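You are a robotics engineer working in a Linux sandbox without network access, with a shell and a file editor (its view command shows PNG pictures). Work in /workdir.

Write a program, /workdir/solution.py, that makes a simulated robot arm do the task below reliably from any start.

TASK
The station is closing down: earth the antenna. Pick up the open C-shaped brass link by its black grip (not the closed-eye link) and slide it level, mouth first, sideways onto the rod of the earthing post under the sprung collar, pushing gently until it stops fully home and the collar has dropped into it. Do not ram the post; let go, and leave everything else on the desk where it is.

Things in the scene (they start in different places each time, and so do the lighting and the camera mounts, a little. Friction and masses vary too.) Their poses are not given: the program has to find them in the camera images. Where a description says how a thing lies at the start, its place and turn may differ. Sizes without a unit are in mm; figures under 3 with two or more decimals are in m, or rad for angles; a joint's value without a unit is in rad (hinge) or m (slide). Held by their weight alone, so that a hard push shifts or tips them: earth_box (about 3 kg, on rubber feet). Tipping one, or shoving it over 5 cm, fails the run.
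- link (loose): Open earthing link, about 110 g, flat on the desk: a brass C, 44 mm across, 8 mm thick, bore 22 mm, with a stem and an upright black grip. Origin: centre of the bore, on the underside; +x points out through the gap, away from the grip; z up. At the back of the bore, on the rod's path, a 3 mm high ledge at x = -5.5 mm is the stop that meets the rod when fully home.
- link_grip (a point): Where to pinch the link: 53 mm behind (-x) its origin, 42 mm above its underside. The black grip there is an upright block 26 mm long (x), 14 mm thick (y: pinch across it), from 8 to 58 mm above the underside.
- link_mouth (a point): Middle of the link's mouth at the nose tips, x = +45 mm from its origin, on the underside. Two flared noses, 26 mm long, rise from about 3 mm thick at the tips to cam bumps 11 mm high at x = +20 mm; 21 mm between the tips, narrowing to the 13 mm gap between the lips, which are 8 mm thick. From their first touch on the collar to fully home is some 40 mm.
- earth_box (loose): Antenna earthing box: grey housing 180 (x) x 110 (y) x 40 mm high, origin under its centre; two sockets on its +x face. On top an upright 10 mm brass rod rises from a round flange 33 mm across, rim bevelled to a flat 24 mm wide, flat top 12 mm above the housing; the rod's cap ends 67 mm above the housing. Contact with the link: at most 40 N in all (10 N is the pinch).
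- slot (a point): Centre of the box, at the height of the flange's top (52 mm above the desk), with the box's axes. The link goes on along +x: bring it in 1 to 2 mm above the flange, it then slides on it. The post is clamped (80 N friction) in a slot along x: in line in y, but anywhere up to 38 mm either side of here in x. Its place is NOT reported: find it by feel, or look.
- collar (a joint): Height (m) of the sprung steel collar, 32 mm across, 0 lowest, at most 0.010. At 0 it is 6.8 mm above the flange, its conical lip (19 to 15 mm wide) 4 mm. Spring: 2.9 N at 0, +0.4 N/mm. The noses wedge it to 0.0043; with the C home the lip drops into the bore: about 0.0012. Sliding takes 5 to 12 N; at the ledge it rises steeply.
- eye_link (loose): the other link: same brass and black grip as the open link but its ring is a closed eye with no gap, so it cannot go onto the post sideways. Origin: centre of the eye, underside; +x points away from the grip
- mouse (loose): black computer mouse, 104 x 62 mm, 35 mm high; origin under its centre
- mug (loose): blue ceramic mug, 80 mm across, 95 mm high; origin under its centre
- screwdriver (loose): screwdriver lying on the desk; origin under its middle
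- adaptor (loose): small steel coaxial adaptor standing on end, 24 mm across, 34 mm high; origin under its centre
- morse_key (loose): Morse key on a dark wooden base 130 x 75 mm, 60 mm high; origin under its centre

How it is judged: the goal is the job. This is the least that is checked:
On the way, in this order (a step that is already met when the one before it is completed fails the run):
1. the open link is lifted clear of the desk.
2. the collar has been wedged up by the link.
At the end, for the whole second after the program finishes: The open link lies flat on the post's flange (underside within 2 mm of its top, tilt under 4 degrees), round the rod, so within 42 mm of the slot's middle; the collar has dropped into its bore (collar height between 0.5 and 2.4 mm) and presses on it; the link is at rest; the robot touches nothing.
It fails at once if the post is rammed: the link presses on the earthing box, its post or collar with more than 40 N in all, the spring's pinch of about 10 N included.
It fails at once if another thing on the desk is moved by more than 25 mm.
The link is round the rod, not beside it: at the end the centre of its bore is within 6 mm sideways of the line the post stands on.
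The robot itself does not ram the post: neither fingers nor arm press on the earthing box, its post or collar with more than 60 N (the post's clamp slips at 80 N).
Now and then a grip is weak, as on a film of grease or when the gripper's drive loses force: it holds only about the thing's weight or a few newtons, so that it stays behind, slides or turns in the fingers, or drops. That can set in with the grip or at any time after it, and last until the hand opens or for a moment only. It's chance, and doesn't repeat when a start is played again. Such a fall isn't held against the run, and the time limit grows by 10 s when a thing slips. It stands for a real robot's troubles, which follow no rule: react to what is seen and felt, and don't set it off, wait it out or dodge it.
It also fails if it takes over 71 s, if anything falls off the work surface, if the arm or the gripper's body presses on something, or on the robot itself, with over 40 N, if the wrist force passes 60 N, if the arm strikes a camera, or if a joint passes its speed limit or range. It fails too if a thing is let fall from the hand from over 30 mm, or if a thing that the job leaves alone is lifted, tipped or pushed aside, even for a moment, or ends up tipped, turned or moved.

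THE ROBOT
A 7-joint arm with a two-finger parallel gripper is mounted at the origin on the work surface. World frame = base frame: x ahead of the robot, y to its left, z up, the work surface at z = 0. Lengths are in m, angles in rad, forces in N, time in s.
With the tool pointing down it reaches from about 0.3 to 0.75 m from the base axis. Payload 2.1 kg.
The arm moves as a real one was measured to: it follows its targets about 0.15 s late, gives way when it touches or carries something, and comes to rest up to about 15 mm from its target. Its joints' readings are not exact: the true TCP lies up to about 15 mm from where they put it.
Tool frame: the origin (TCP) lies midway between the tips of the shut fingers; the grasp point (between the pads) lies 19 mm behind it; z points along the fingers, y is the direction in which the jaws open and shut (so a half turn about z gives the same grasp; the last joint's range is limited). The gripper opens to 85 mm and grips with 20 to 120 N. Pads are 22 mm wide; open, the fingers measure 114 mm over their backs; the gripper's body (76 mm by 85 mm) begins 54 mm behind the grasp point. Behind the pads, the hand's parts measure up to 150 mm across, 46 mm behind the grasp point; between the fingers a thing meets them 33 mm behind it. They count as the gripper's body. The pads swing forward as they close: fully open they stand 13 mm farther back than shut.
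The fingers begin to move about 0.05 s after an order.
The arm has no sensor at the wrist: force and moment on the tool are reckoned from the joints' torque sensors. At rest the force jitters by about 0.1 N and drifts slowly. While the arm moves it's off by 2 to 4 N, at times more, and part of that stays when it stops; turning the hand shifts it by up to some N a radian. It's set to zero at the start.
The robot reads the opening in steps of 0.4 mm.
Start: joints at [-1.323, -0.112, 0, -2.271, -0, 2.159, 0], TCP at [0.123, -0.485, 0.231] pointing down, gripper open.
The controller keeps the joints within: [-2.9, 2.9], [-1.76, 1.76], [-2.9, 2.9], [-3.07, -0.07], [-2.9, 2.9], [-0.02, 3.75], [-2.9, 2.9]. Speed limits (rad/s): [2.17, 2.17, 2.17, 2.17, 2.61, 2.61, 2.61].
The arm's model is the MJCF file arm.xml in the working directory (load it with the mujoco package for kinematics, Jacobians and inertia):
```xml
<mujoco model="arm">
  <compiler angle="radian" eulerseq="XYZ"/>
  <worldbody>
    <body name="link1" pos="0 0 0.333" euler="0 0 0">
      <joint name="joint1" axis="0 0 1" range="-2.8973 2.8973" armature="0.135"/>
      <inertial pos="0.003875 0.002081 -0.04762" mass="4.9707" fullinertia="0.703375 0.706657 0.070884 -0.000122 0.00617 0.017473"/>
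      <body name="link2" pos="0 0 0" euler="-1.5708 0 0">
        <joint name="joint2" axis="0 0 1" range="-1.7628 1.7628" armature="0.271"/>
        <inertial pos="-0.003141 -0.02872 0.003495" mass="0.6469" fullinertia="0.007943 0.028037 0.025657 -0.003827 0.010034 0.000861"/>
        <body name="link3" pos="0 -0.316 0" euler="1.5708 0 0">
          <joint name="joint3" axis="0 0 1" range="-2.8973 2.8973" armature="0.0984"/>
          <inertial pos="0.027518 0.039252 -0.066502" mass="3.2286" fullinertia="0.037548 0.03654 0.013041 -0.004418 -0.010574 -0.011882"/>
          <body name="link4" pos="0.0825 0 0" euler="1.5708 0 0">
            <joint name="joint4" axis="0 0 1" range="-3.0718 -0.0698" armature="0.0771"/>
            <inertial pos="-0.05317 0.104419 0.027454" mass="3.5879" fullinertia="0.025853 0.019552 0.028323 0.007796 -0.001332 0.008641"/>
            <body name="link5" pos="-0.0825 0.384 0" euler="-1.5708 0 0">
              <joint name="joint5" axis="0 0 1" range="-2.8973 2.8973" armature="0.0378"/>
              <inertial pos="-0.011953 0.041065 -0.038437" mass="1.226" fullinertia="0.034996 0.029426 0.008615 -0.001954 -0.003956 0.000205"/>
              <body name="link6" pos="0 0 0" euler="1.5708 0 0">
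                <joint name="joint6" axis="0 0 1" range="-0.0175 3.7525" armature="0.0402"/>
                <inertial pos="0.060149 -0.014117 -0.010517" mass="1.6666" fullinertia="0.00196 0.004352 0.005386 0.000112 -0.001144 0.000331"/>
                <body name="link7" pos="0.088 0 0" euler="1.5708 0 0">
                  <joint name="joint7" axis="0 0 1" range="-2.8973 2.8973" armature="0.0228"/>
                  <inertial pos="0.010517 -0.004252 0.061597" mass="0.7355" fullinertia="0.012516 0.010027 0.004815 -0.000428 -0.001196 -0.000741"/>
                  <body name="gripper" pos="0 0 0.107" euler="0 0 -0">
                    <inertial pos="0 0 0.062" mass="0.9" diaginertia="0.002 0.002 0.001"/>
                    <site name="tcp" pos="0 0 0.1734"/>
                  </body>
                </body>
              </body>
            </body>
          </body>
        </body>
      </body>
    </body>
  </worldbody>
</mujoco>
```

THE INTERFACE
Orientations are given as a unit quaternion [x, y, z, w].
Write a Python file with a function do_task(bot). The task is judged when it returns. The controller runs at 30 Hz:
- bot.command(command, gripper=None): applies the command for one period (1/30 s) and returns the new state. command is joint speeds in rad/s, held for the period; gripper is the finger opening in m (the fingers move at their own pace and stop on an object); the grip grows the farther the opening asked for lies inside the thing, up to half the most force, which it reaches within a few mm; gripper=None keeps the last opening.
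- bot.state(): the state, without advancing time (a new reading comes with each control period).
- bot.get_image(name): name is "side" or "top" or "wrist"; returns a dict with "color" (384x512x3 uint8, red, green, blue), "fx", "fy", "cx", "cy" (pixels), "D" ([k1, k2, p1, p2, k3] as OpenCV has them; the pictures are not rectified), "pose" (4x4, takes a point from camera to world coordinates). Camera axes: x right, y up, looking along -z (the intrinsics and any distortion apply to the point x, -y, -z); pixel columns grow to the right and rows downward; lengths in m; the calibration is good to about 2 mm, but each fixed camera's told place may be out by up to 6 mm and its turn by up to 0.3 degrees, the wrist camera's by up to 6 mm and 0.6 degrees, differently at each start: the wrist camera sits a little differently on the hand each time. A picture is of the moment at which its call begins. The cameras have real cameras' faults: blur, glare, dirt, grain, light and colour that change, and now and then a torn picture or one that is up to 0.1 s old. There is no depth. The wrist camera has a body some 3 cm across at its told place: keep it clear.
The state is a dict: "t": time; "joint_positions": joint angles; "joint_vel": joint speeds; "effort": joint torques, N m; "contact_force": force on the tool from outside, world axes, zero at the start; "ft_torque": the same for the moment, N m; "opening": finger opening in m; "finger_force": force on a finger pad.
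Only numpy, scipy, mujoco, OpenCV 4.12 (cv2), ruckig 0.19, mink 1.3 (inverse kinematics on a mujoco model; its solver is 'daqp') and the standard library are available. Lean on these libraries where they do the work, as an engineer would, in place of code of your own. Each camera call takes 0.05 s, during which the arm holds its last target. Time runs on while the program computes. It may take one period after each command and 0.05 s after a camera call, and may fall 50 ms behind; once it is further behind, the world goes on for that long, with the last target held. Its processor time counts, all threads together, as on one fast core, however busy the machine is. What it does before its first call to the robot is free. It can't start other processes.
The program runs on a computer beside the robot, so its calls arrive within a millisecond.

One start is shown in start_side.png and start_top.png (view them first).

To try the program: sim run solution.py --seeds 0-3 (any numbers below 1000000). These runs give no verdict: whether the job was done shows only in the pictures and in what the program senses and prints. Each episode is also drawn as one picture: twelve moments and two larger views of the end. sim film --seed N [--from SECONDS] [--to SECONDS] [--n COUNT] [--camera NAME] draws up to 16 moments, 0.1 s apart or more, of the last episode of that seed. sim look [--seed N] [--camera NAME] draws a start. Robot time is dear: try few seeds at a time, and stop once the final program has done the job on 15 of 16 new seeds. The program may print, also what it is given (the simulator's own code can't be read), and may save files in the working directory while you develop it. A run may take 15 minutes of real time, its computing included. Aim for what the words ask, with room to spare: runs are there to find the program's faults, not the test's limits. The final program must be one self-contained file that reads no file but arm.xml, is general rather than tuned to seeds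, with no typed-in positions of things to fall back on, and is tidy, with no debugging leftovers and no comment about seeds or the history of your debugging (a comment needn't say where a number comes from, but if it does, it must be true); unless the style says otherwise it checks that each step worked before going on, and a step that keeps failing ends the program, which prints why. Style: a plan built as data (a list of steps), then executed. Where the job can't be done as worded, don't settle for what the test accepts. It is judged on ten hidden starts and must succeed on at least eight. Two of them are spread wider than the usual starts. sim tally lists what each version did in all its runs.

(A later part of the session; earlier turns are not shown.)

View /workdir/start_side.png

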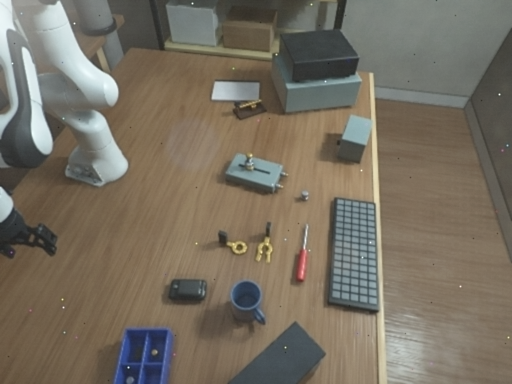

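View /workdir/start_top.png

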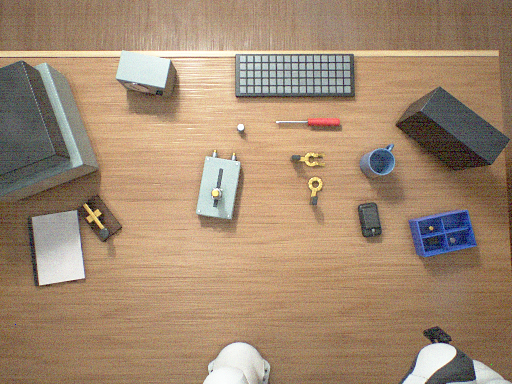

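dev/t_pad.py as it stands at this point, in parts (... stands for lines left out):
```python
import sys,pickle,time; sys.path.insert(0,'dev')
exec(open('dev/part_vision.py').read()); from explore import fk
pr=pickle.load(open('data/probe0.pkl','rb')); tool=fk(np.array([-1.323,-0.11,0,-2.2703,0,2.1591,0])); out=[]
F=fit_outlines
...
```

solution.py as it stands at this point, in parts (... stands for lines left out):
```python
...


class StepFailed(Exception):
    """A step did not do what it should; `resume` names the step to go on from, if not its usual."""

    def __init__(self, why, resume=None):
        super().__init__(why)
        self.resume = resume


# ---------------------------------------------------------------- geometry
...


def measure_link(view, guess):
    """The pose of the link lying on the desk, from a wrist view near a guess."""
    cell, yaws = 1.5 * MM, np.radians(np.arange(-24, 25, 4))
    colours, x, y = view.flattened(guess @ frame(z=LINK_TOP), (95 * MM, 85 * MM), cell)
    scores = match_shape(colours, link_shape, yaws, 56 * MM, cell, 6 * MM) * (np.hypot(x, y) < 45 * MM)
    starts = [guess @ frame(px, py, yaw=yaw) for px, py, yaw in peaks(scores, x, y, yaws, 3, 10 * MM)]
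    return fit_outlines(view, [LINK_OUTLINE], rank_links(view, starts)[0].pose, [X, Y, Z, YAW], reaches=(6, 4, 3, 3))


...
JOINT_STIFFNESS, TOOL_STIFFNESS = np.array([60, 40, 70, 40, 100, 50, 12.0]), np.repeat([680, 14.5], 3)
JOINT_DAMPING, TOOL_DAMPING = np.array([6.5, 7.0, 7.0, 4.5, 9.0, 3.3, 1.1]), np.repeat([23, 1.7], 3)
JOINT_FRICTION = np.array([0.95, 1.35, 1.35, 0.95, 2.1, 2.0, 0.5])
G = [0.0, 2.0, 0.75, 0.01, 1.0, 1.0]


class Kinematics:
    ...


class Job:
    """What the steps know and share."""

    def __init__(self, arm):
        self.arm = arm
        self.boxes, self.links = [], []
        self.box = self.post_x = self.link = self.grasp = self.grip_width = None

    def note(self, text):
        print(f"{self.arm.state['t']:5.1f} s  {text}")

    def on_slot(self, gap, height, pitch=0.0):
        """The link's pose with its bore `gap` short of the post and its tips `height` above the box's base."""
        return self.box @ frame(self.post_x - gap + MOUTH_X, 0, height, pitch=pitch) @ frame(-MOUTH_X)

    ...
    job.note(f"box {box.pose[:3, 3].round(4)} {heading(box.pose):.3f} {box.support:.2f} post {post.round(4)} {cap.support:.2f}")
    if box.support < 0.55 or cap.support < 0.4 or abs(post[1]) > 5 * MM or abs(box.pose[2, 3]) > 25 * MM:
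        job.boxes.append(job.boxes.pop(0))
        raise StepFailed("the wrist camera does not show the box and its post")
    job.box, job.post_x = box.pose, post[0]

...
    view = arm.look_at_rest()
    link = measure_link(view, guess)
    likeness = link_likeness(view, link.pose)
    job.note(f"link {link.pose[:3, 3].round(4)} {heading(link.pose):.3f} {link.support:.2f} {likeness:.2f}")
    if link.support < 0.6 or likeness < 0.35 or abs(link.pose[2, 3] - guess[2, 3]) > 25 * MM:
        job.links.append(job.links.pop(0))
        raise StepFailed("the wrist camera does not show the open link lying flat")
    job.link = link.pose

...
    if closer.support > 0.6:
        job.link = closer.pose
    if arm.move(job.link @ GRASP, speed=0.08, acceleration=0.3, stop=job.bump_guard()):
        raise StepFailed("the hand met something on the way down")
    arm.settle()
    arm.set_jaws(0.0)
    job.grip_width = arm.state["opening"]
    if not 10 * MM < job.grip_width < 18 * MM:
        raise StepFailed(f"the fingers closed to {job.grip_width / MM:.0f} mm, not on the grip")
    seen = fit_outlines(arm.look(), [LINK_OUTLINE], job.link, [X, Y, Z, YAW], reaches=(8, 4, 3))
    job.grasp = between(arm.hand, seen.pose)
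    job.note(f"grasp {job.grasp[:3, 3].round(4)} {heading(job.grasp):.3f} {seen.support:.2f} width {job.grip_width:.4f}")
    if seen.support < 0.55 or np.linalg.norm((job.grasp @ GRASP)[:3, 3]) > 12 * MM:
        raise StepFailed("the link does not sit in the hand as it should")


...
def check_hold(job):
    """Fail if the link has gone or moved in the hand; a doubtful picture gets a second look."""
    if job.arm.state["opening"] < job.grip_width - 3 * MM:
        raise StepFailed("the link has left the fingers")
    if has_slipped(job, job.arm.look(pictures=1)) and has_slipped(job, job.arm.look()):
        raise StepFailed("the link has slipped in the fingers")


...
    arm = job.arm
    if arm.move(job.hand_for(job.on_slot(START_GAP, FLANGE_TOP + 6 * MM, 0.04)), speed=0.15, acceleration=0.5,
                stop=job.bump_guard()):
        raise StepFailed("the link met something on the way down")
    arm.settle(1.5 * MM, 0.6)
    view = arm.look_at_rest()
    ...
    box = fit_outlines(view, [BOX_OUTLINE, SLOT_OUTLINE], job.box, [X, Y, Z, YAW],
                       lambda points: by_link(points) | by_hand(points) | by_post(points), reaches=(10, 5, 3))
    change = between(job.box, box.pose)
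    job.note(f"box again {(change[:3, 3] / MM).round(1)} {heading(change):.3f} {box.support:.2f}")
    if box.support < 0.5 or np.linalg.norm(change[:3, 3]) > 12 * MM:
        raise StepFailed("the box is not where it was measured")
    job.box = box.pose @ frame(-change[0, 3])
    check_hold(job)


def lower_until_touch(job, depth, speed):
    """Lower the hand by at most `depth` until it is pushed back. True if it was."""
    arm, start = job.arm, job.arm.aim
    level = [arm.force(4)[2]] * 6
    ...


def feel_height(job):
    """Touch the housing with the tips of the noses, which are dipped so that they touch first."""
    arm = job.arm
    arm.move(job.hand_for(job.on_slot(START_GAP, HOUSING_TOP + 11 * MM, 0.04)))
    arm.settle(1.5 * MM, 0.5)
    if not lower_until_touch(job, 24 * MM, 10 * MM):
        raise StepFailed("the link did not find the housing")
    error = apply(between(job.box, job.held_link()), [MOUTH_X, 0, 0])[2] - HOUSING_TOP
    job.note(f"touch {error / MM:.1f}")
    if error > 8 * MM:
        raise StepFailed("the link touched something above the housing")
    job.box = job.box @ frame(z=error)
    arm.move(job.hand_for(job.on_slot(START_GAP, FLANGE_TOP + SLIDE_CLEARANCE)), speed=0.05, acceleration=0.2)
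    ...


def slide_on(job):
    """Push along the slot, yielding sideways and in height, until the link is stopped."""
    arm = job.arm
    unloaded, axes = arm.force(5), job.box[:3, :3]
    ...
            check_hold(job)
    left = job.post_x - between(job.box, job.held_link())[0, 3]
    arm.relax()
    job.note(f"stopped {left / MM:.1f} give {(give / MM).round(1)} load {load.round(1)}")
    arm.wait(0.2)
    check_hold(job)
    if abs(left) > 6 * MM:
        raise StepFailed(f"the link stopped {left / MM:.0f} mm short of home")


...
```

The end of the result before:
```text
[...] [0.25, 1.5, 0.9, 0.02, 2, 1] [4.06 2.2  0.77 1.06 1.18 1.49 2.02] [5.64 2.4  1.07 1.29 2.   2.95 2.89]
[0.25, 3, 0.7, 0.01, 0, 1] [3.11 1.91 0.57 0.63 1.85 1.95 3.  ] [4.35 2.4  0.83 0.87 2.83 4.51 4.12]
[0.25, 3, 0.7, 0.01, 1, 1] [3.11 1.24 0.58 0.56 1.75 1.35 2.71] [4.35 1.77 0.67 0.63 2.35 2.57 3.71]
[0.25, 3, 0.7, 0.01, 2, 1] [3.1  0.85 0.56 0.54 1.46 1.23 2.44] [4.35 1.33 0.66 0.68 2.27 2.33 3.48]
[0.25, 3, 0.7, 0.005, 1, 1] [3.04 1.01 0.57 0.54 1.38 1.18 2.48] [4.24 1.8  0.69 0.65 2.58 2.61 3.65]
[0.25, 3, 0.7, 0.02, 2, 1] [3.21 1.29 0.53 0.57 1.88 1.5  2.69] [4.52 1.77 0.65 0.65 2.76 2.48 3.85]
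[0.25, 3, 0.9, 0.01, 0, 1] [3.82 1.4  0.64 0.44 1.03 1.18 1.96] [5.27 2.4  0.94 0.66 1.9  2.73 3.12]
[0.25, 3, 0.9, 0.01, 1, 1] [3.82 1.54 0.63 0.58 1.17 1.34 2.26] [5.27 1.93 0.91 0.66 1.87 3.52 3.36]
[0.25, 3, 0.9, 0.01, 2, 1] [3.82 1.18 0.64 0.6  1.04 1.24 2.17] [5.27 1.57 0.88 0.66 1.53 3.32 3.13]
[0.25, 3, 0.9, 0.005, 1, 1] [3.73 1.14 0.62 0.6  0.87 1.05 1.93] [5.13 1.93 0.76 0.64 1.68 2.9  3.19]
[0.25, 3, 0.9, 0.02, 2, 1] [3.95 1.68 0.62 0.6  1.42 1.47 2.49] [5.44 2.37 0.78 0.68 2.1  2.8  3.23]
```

```bash
cd /workdir; python - <<'E'
p='dev/part_motion.py'; s=open(p).read()
s=s.replace("G = [0.0, 2.0, 0.75, 0.01, 1.0, 1.0]\n","").replace("G[1]","3").replace("G[2]","0.85").replace("G[4]","1.3").replace("G[3]","0.005").replace("G[5] * ","").replace("G[0]","0.25")
open(p,'w').write(s)
p='dev/part_vision.py'; s=open(p).read()
s=s.replace("rank_links(view, starts)[0].pose, [X, Y, Z, YAW], reaches=(6, 4, 3, 3))","rank_links(view, starts)[0].pose, [X, Y, YAW], reaches=(6, 4, 3))")
s=s.replace('"""The pose of the link lying on the desk, from a wrist view near a guess."""','"""The pose of the link lying flat at a known height, from a wrist view near a guess."""')
s=s.replace('''    """A step did not do what it should; `resume` names the step to go on from, if not its usual."""

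    def __init__(self, why, resume=None):
        super().__init__(why)
        self.resume = resume
''','''    """A step did not do what it should."""


class Slipped(StepFailed):
    """The link has moved in the fingers or has left them."""
''')
open(p,'w').write(s)
E
cat > dev/part_task.py <<'E'


# ---------------------------------------------------------------- the job

GRASP = frame(GRIP_X, 0, 22 * MM)
JAWS_CLEAR = 34 * MM
TRAVEL_HEIGHT = 0.165
START_GAP = MOUTH_X + FLANGE_RADIUS + 14 * MM
CLAMPED_GAP = 22 * MM
SLIDE_HEIGHT = FLANGE_TOP + 1.2 * MM
DIP = np.radians(2.3)
TOUCH_FORCE, HOME_FORCE, BUMP_FORCE = 3.5, 16.0, 12.0


class Job:
    """What the steps know and share."""

    def __init__(self, arm):
        self.arm = arm
        self.lookout = arm.hand
        self.boxes, self.links = [], []
        self.box = self.post_x = self.desk_z = None
        self.link = self.grasp = self.grip_width = None

    def note(self, text):
        print(f"{self.arm.state['t']:5.1f} s  {text}")

    def on_slot(self, gap, height, pitch=0.0):
        """The link's pose with its bore `gap` short of the post and its tips `height` above the box's base."""
        return self.box @ frame(self.post_x - gap + MOUTH_X, 0, height, pitch=pitch) @ frame(-MOUTH_X)

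    def gap(self, link):
        return self.post_x - between(self.box, link)[0, 3]

    def hand_for(self, link):
        return link @ np.linalg.inv(self.grasp)

    def held_link(self):
        return self.arm.hand @ self.grasp

    def fingers_empty(self):
        return self.arm.state["opening"] < self.grip_width - 4 * MM

    def post_shadow(self, view):
        post = self.box @ frame(self.post_x)
        return shadow_of(view, post, cap_shape, np.linspace(HOUSING_TOP + 20 * MM, CAP_TOP, 4), 7 * MM)

    def bump_guard(self):
        before = self.arm.force(4)
        return lambda: self.arm.force()[2] - before[2] > BUMP_FORCE


def raised(pose, height):
    return frame(z=height - pose[2, 3]) @ pose


def rise(job, height=TRAVEL_HEIGHT):
    if job.arm.aim[2, 3] < height - 5 * MM:
        job.arm.move(raised(job.arm.aim, height))


def lower_until_touch(job, depth, speed, force=TOUCH_FORCE):
    """Lower the hand by at most `depth` until it is pushed back. True if it was."""
    arm, start = job.arm, job.arm.aim
    level = [arm.force(4)[2]] * 6
    for period in range(1, round(depth / speed / DT) + 1):
        arm.steer(frame(z=-speed * period * DT) @ start)
        level.append(arm.force(1)[2])
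        if min(level[-2:]) - np.median(level[-30:-4]) > force:
            arm.relax()
            return True
    return False


def close_on_link(job):
    """Close the fingers on the link at job.link, and see how it sits in the hand."""
    arm = job.arm
    arm.settle(1.0 * MM)
    arm.set_jaws(0.0)
    job.grip_width = arm.state["opening"]
    if not 10 * MM < job.grip_width < 18 * MM:
        raise StepFailed(f"the fingers closed to {job.grip_width / MM:.0f} mm, not on the grip")
    view = arm.look()
    seen = fit_outlines(view, [LINK_OUTLINE], job.link, [X, Y, YAW], job.post_shadow(view), reaches=(8, 4, 3))
    job.grasp = between(arm.hand, seen.pose)
    job.note(f"grasp {job.grasp[:3, 3].round(4)} {heading(job.grasp):.3f} {seen.support:.2f} width {job.grip_width:.4f}")  #D
    if seen.support < 0.45 or np.linalg.norm((job.grasp @ GRASP)[:3, 3]) > 10 * MM:
        raise StepFailed("the link does not sit in the hand as it should")


def has_slipped(job, view):
    seen = fit_outlines(view, [LINK_OUTLINE], job.held_link(), [X, Y], job.post_shadow(view), reaches=(6, 3))
    shift = between(job.held_link(), seen.pose)[:2, 3]
    job.note(f"   shift {(shift / MM).round(1)} {seen.support:.2f}")  #D
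    return seen.support < 0.4 or abs(shift).max() > 2.5 * MM


def check_hold(job):
    """Fail if the link has gone or has moved in the hand; a doubtful picture gets a second look."""
    if job.fingers_empty():
        raise Slipped("the link has left the fingers")
    if has_slipped(job, job.arm.look(pictures=1)) and has_slipped(job, job.arm.look()):
        raise Slipped("the link has slipped in the fingers")


def find_link_on_post(job, view, gaps):
    """The link lying on the flange, sought at some gaps from home."""
    fits = [fit_outlines(view, [LINK_OUTLINE], job.on_slot(gap, FLANGE_TOP), [X, Y, YAW], job.post_shadow(view),
                         reaches=(5, 3)) for gap in gaps]
    return max(fits, key=lambda fit: fit.support)


# The steps.

def survey_desk(job):
    arm = job.arm
    arm.camera_shift = np.zeros(3)
    arm.camera_shift = measure_camera_shift(arm.look(), arm.hand, arm.state["opening"])
    view = arm.look("top")
    job.boxes = [fit.pose for fit in spot_boxes(view) if fit.support > 0.5]
    job.links = [fit.pose for fit in spot_links(view) if fit.support > 0.15]
    if not job.boxes or not job.links:
        raise StepFailed("the top camera does not show both the box and the open link")


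def inspect_box(job):
    arm, guess = job.arm, job.boxes[0]
    arm.jaws = JAWS_CLEAR
    arm.travel([guess @ frame(-55 * MM, 0, 0.17), guess @ frame(-90 * MM, 0, 75 * MM)])
    box, cap = measure_box(arm.look_at_rest(), guess)
    post = between(box.pose, cap.pose)[:3, 3]
    job.note(f"box {box.pose[:3, 3].round(4)} {heading(box.pose):.3f} {box.support:.2f} post {post.round(4)} {cap.support:.2f} cam {arm.camera_shift.round(4)}")  #D
    if box.support < 0.55 or cap.support < 0.4 or abs(post[1]) > 5 * MM or abs(box.pose[2, 3]) > 25 * MM:
        job.boxes.append(job.boxes.pop(0))
        raise StepFailed("the wrist camera does not show the box and its post")
    job.box, job.post_x, job.desk_z = box.pose, post[0], box.pose[2, 3]


def inspect_link(job):
    arm, guess = job.arm, job.links[0]
    on_box = box_shape(*between(job.box, guess)[:2, 3])
    guess = raised(guess, job.desk_z + on_box * HOUSING_TOP)
    arm.travel([raised(guess @ GRASP, TRAVEL_HEIGHT), guess @ GRASP])
    view = arm.look_at_rest()
    link = measure_link(view, guess)
    likeness = link_likeness(view, link.pose)
    job.note(f"link {link.pose[:3, 3].round(4)} {heading(link.pose):.3f} {link.support:.2f} {likeness:.2f}")  #D
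    if link.support < 0.55 or likeness < 0.3:
        job.links.append(job.links.pop(0))
        raise StepFailed("the wrist camera does not show the open link lying flat")
    job.link = link.pose


def grip_link(job):
    arm = job.arm
    arm.move(job.link @ GRASP @ frame(z=55 * MM), stop=job.bump_guard())
    closer = fit_outlines(arm.look_at_rest(), [LINK_OUTLINE], job.link, [X, Y, YAW], reaches=(8, 4, 3))
    job.note(f"closer {(between(job.link, closer.pose)[:3, 3] / MM).round(1)} {closer.support:.2f}")  #D
    if closer.support > 0.55:
        job.link = closer.pose
    job.links = [job.link]
    if arm.move(job.link @ GRASP, speed=0.07, acceleration=0.25, stop=job.bump_guard()):
        raise StepFailed("the hand met something on the way down")
    close_on_link(job)


def lift_link(job):
    job.arm.move(frame(z=20 * MM) @ job.arm.aim, acceleration=0.4)
    check_hold(job)


def carry_link(job):
    rise(job)
    check_hold(job)
    start, home = (job.hand_for(job.on_slot(gap, FLANGE_TOP)) for gap in (START_GAP, 0))
    job.arm.travel([raised(start, TRAVEL_HEIGHT), start, home])
    check_hold(job)


def line_up(job):
    """Hover before the post and measure box and link again, in one picture."""
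    arm = job.arm
    hover = job.hand_for(job.on_slot(START_GAP, HOUSING_TOP + 16 * MM, DIP))
    if arm.move(hover, speed=0.15, acceleration=0.4, stop=job.bump_guard()):
        raise StepFailed("the link met something on the way down")
    view = arm.look_at_rest()
    check_hold(job)
    by_link = shadow_of(view, job.held_link(), link_shape, [0, LINK_TOP], 3 * MM)
    by_hand = shadow_of(view, arm.hand, lambda x, y: (x < 20 * MM) & (abs(y) < 35 * MM), [0], 0)
    by_post = job.post_shadow(view)
    box = fit_outlines(view, [BOX_OUTLINE, SLOT_OUTLINE], job.box, [X, Y, Z, YAW],
                       lambda points: by_link(points) | by_hand(points) | by_post(points), reaches=(10, 5, 3))
    change = between(job.box, box.pose)
    job.note(f"box again {(change[:3, 3] / MM).round(1)} {heading(change):.3f} {box.support:.2f}")  #D
    if box.support < 0.5 or np.linalg.norm(change[:3, 3]) > 12 * MM:
        raise StepFailed("the box is not where it was measured")
    job.box = box.pose
    link = fit_outlines(view, [LINK_OUTLINE], job.held_link(), [X, Y, YAW], by_post, reaches=(4, 3))
    if link.support > 0.6:
        job.grasp = between(arm.hand, link.pose)


def feel_height(job):
    """Touch the housing with the tips of the noses, which are dipped so that they touch first."""
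    arm = job.arm
    if not lower_until_touch(job, 30 * MM, 11 * MM):
        raise StepFailed("the link did not find the housing")
    error = apply(between(job.box, job.held_link()), [MOUTH_X, 0, 0])[2] - HOUSING_TOP
    job.note(f"touch {error / MM:.1f}")  #D
    if error > 10 * MM:
        raise StepFailed("the link touched something above the housing")
    job.grasp = job.grasp @ frame(z=-error)
    job.touch_error = error
    arm.move(job.hand_for(job.on_slot(START_GAP, SLIDE_HEIGHT)), speed=0.05, acceleration=0.15)
    arm.settle()
    check_hold(job)


def slide_on(job):
    """Push along the slot, yielding sideways and in height, until the link is stopped."""
    arm = job.arm
    unloaded, axes = arm.force(5), job.box[:3, :3]
    gap, give, period = job.gap(job.held_link()), np.zeros(3), 0
    while gap > -12 * MM:
        period += 1
        gap -= DT * min(np.interp(gap, [3 * MM, 10 * MM], [7 * MM, 16 * MM]), period * 1.5 * MM)
        load = (arm.force() - unloaded) @ axes
        give[1:] += DT * 1.2 * MM * (load - np.clip(load, -3, 3))[1:]
        arm.steer(job.hand_for(job.on_slot(gap, SLIDE_HEIGHT) @ frame(*give)))
        if -load[0] > HOME_FORCE:
            break
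        if period % 12 == 0 and gap < MOUTH_X + 5 * MM:
            check_hold(job)
    left = job.gap(job.held_link())
    arm.relax()
    job.note(f"stopped {left / MM:.1f} give {(give / MM).round(1)} load {load.round(1)}")  #D
    arm.wait(0.2)
    check_hold(job)
    if abs(left) > 6 * MM:
        raise StepFailed(f"the link stopped {left / MM:.0f} mm short of home")


def let_go(job):
    job.arm.set_jaws(JAWS_CLEAR)
    if job.arm.state["opening"] < JAWS_CLEAR - 6 * MM:
        raise StepFailed("the fingers did not open")
    job.arm.move(frame(z=55 * MM) @ job.arm.aim, speed=0.12, acceleration=0.4)


def confirm_home(job):
    view = job.arm.look_at_rest()
    link = find_link_on_post(job, view, [0, 5 * MM, 10 * MM])
    cap = fit_outlines(view, [CAP_OUTLINE], job.box @ frame(job.post_x), [X, Y])
    offset = between(cap.pose, link.pose)[:2, 3]
    job.note(f"final {(offset / MM).round(1)} {link.support:.2f} {cap.support:.2f}")  #D
    job.link = link.pose
    if link.support < 0.4 or abs(offset).max() > 4 * MM:
        raise StepFailed("the link is not seen centred on the post")


# The remedies. Each returns the step to go on from.

def release_and_rise(job):
    job.arm.set_jaws(JAWS_CLEAR)
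    rise(job)
    return inspect_link


def seek_link(job):
    """With an empty hand, get out of the top camera's way and look for the link."""
    release_and_rise(job)
    job.arm.travel([job.lookout])
    job.links = [fit.pose for fit in spot_links(job.arm.look("top")) if fit.support > 0.15] + job.links[:1]
    return inspect_link


def put_back(job):
    """Set the slipped link down where it was picked up, to grip it afresh."""
    arm, place = job.arm, job.links[0] @ GRASP
    if np.linalg.norm((arm.hand - place)[:2, 3]) > 20 * MM:
        rise(job, TRAVEL_HEIGHT + 45 * MM)
        arm.travel([raised(place, TRAVEL_HEIGHT + 45 * MM), place])
    if arm.hand[2, 3] > place[2, 3] + 85 * MM:
        arm.move(frame(z=80 * MM) @ place, stop=job.bump_guard())
    if job.fingers_empty():
        return seek_link(job)
    if lower_until_touch(job, arm.aim[2, 3] - place[2, 3], 35 * MM):
        # A link that hangs by its grip lands nose first; in eased fingers it turns flat as the hand comes down.
        arm.set_jaws(job.grip_width + 1 * MM)
        lower_until_touch(job, arm.aim[2, 3] - place[2, 3], 35 * MM, BUMP_FORCE)
    return release_and_rise(job)


def back_out(job):
    arm = job.arm
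    travel = max(START_GAP - job.gap(job.held_link()), 0)
    before = arm.force(4)
    arm.move(frame(*job.box[:3, 0] * -travel) @ arm.aim, speed=0.04, acceleration=0.2,
             stop=lambda: np.linalg.norm(arm.force() - before) > 25)
    return line_up


def regrip_on_post(job):
    """Take a fresh grip of the link where the collar holds it."""
    arm = job.arm
    arm.set_jaws(JAWS_CLEAR)
    hand = job.link @ GRASP
    if arm.move(hand, speed=0.07, acceleration=0.25, stop=job.bump_guard()):
        raise StepFailed("the hand met something on the way to the link")
    close_on_link(job)
    return slide_on


def after_slip_on_post(job):
    hand_gap = job.gap(job.held_link())
    if hand_gap < CLAMPED_GAP:
        link = find_link_on_post(job, job.arm.look(), max(hand_gap, 0) + np.arange(0, 21, 5) * MM)
        if link.support > 0.4 and job.gap(link.pose) < CLAMPED_GAP:
            job.link = link.pose
            return regrip_on_post(job)
    back_out(job)
    return after_slip(job)


def after_slip(job):
    return seek_link(job) if job.fingers_empty() else put_back(job)


def hover_again(job):
    rise(job, job.arm.aim[2, 3] + 15 * MM)
    return line_up


Step = namedtuple("Step", "act on_failure on_slip tries", defaults=(None, None, 3))

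PLAN = [
    Step(survey_desk),
    Step(inspect_box),
    Step(inspect_link, tries=4),
    Step(grip_link, on_failure=release_and_rise),
    Step(lift_link, on_slip=after_slip),
    Step(carry_link, on_slip=after_slip),
    Step(line_up, on_failure=hover_again, on_slip=after_slip),
    Step(feel_height, on_failure=hover_again, on_slip=after_slip),
    Step(slide_on, on_failure=back_out, on_slip=after_slip_on_post),
    Step(let_go),
    Step(confirm_home, on_failure=regrip_on_post, tries=2),
]


def execute(plan, job):
    """Do the steps in turn. A failed step is remedied or simply tried again, until its tries are used up."""
    acts, failures, index = [step.act for step in plan], [0] * len(plan), 0
    while index < len(plan):
        step = plan[index]
        job.note(step.act.__name__)
        try:
            step.act(job)
            index += 1
        except StepFailed as failure:
            failures[index] += 1
            if failures[index] == step.tries:
                raise StepFailed(f"{step.act.__name__} keeps failing: {failure}") from failure
            job.note(f"{step.act.__name__} failed: {failure}")
            remedy = step.on_slip if isinstance(failure, Slipped) else step.on_failure
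            if remedy is not None:
                index = acts.index(remedy(job))


def do_task(bot):
    kinematics = Kinematics()
    job = Job(Arm(bot, kinematics))
    try:
        execute(PLAN, job)
        job.note("done: the link is home on the post")
    except StepFailed as failure:
        job.arm.relax()
        job.note(f"giving up: {failure}")
E
python - <<'E'
p='/workdir/dev/part_task.py'; s=open(p).read()
s=s.replace('''    job.grasp = job.grasp @ frame(z=-error)
    job.touch_error = error
''','''    job.height_error = error
''')
s=s.replace("job.hand_for(job.on_slot(START_GAP, SLIDE_HEIGHT))","job.hand_for(job.on_slot(START_GAP, SLIDE_HEIGHT + error))")
s=s.replace("job.on_slot(gap, SLIDE_HEIGHT) @ frame(*give)","job.on_slot(gap, SLIDE_HEIGHT + job.height_error) @ frame(*give)")
s=s.replace("        self.link = self.grasp = self.grip_width = None\n","        self.link = self.grasp = self.grip_width = None\n        self.height_error = 0.0\n")
s=s.replace("    close_on_link(job)\n    return slide_on","    close_on_link(job)\n    job.height_error = FLANGE_TOP - SLIDE_HEIGHT\n    return slide_on")
open(p,'w').write(s)
E
cat > dev/build.sh <<'E'
cat dev/part_vision.py dev/part_motion.py dev/part_task.py > dev/full.py; grep -v '#D$' dev/full.py > solution.py; cat dev/full.py dev/rec_tail.py > dev/rec.py
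E
sh dev/build.sh; sim run dev/rec.py --seeds 1; python dev/show.py 1 17
```

View /workdir/m.png

View /workdir/m2.png

```text
seed 1: ran (54.11 s, 1.18 s of it while the program computed)
  peaks (forces smoothed over 0.04 s; joint_speed as a share of its limit): {'wrist_N': 17.62, 'joint_speed': 0.63}
  printed:
      0.0 s  survey_desk
      0.3 s  inspect_box
      4.0 s  box [0.7033 0.1218 0.0036] 0.320 0.98 post [-0.0149  0.0011 -0.0002] 1.00 cam [ 0.0029  0.0002 -0.0008]
      4.0 s  inspect_link
      8.2 s  link [ 0.5916 -0.2632  0.0036] -1.351 0.76 0.74
      8.2 s  grip_link
      9.7 s  closer [-2.7  0.2  0. ] 0.80
     11.6 s  grasp [ 0.0502  0.0003 -0.0224] 0.028 0.63 width 0.0135
     11.6 s  lift_link
     12.5 s     shift [ 2.1 -0. ] 0.68
     12.5 s  carry_link
     13.7 s     shift [2. 0.] 0.79
     17.6 s     shift [ 1.8 -0.7] 0.81
     17.6 s  line_up
     19.2 s     shift [ 1.9 -0.3] 0.85
     19.2 s  box again [0.4 3.8 0.3] -0.001 0.88
     19.2 s  feel_height
     21.2 s  touch -3.0
     23.0 s     shift [-0.  -0.1] 0.91
     23.0 s  slide_on
     25.1 s     shift [-0.9 -0. ] 0.89
     25.5 s     shift [-1.  -0.1] 0.92
     26.0 s     shift [-0.8  0. ] 0.90
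     26.4 s     shift [-0.3 -0.1] 0.93
     26.9 s     shift [-1.1 -0.2] 0.89
     27.0 s  stopped 30.4 give [0.  0.  2.2] load [-17.   -1.4   9.9]
     27.2 s     shift [-0.3 -0.2] 0.89
     27.2 s  slide_on failed: the link stopped 30 mm short of home
     28.9 s  line_up
     30.0 s     shift [0.1 0. ] 0.87
     30.0 s  box again [ 0.2  0.3 -0.8] 0.002 0.90
     30.0 s  feel_height
     31.9 s  touch -2.2
     32.9 s     shift [-0.2 -0. ] 0.93
     32.9 s  slide_on
     34.9 s     shift [-0.9 -0.1] 0.88
     35.4 s     shift [-1.4 -0.1] 0.89
     35.8 s     shift [-1.  -0.1] 0.92
     36.3 s     shift [-0.4 -0.1] 0.92
     36.7 s     shift [-1.  -0.2] 0.91
     36.9 s  stopped 30.0 give [0.  0.  3.1] load [-16.1  -1.3   8.6]
     37.2 s     shift [-0.3 -0.3] 0.88
     37.2 s  slide_on failed: the link stopped 30 mm short of home
     38.9 s  line_up
     39.9 s     shift [-0.1  0. ] 0.87
     39.9 s  box again [-0.   0.   0.2] 0.001 0.89
     39.9 s  feel_height
     41.8 s  touch -2.4
     42.8 s     shift [-0.2 -0.1] 0.91
     42.8 s  slide_on
     44.9 s     shift [-1.1 -0.1] 0.87
     45.3 s     shift [-1.2 -0.1] 0.87
     45.8 s     shift [-0.9 -0.1] 0.92
     46.2 s     shift [-0.3 -0.1] 0.92
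     46.7 s     shift [-1.  -0.2] 0.89
     47.1 s     shift [-2.6  0.3] 1.00
     47.3 s     shift [-1.6  0. ] 0.97
     47.7 s     shift [-0.3  0. ] 0.94
     48.2 s     shift [-0.8  0. ] 0.90
     48.6 s     shift [-0.1 -0.2] 0.86
     49.1 s     shift [-0.5 -0.2] 0.88
     49.5 s     shift [-0.  -0.2] 0.88
     50.0 s     shift [-0.1 -0.3] 0.86
     50.4 s     shift [-0.2 -0.3] 0.90
     50.6 s  stopped -2.2 give [ 0.  -0.2  5.2] load [-16.8  -3.3   6.9]
     50.9 s     shift [-0.1 -0.6] 0.84
     50.9 s  let_go
     52.3 s  confirm_home
     52.6 s  final [ 1.4 -0.8] 0.92 0.56
     52.6 s  done: the link is home on the post
    log 1
seed 1 drawn, picture: /workdir/pics/film_5_1.png
1 run
[ 0.  0. -0.]
```

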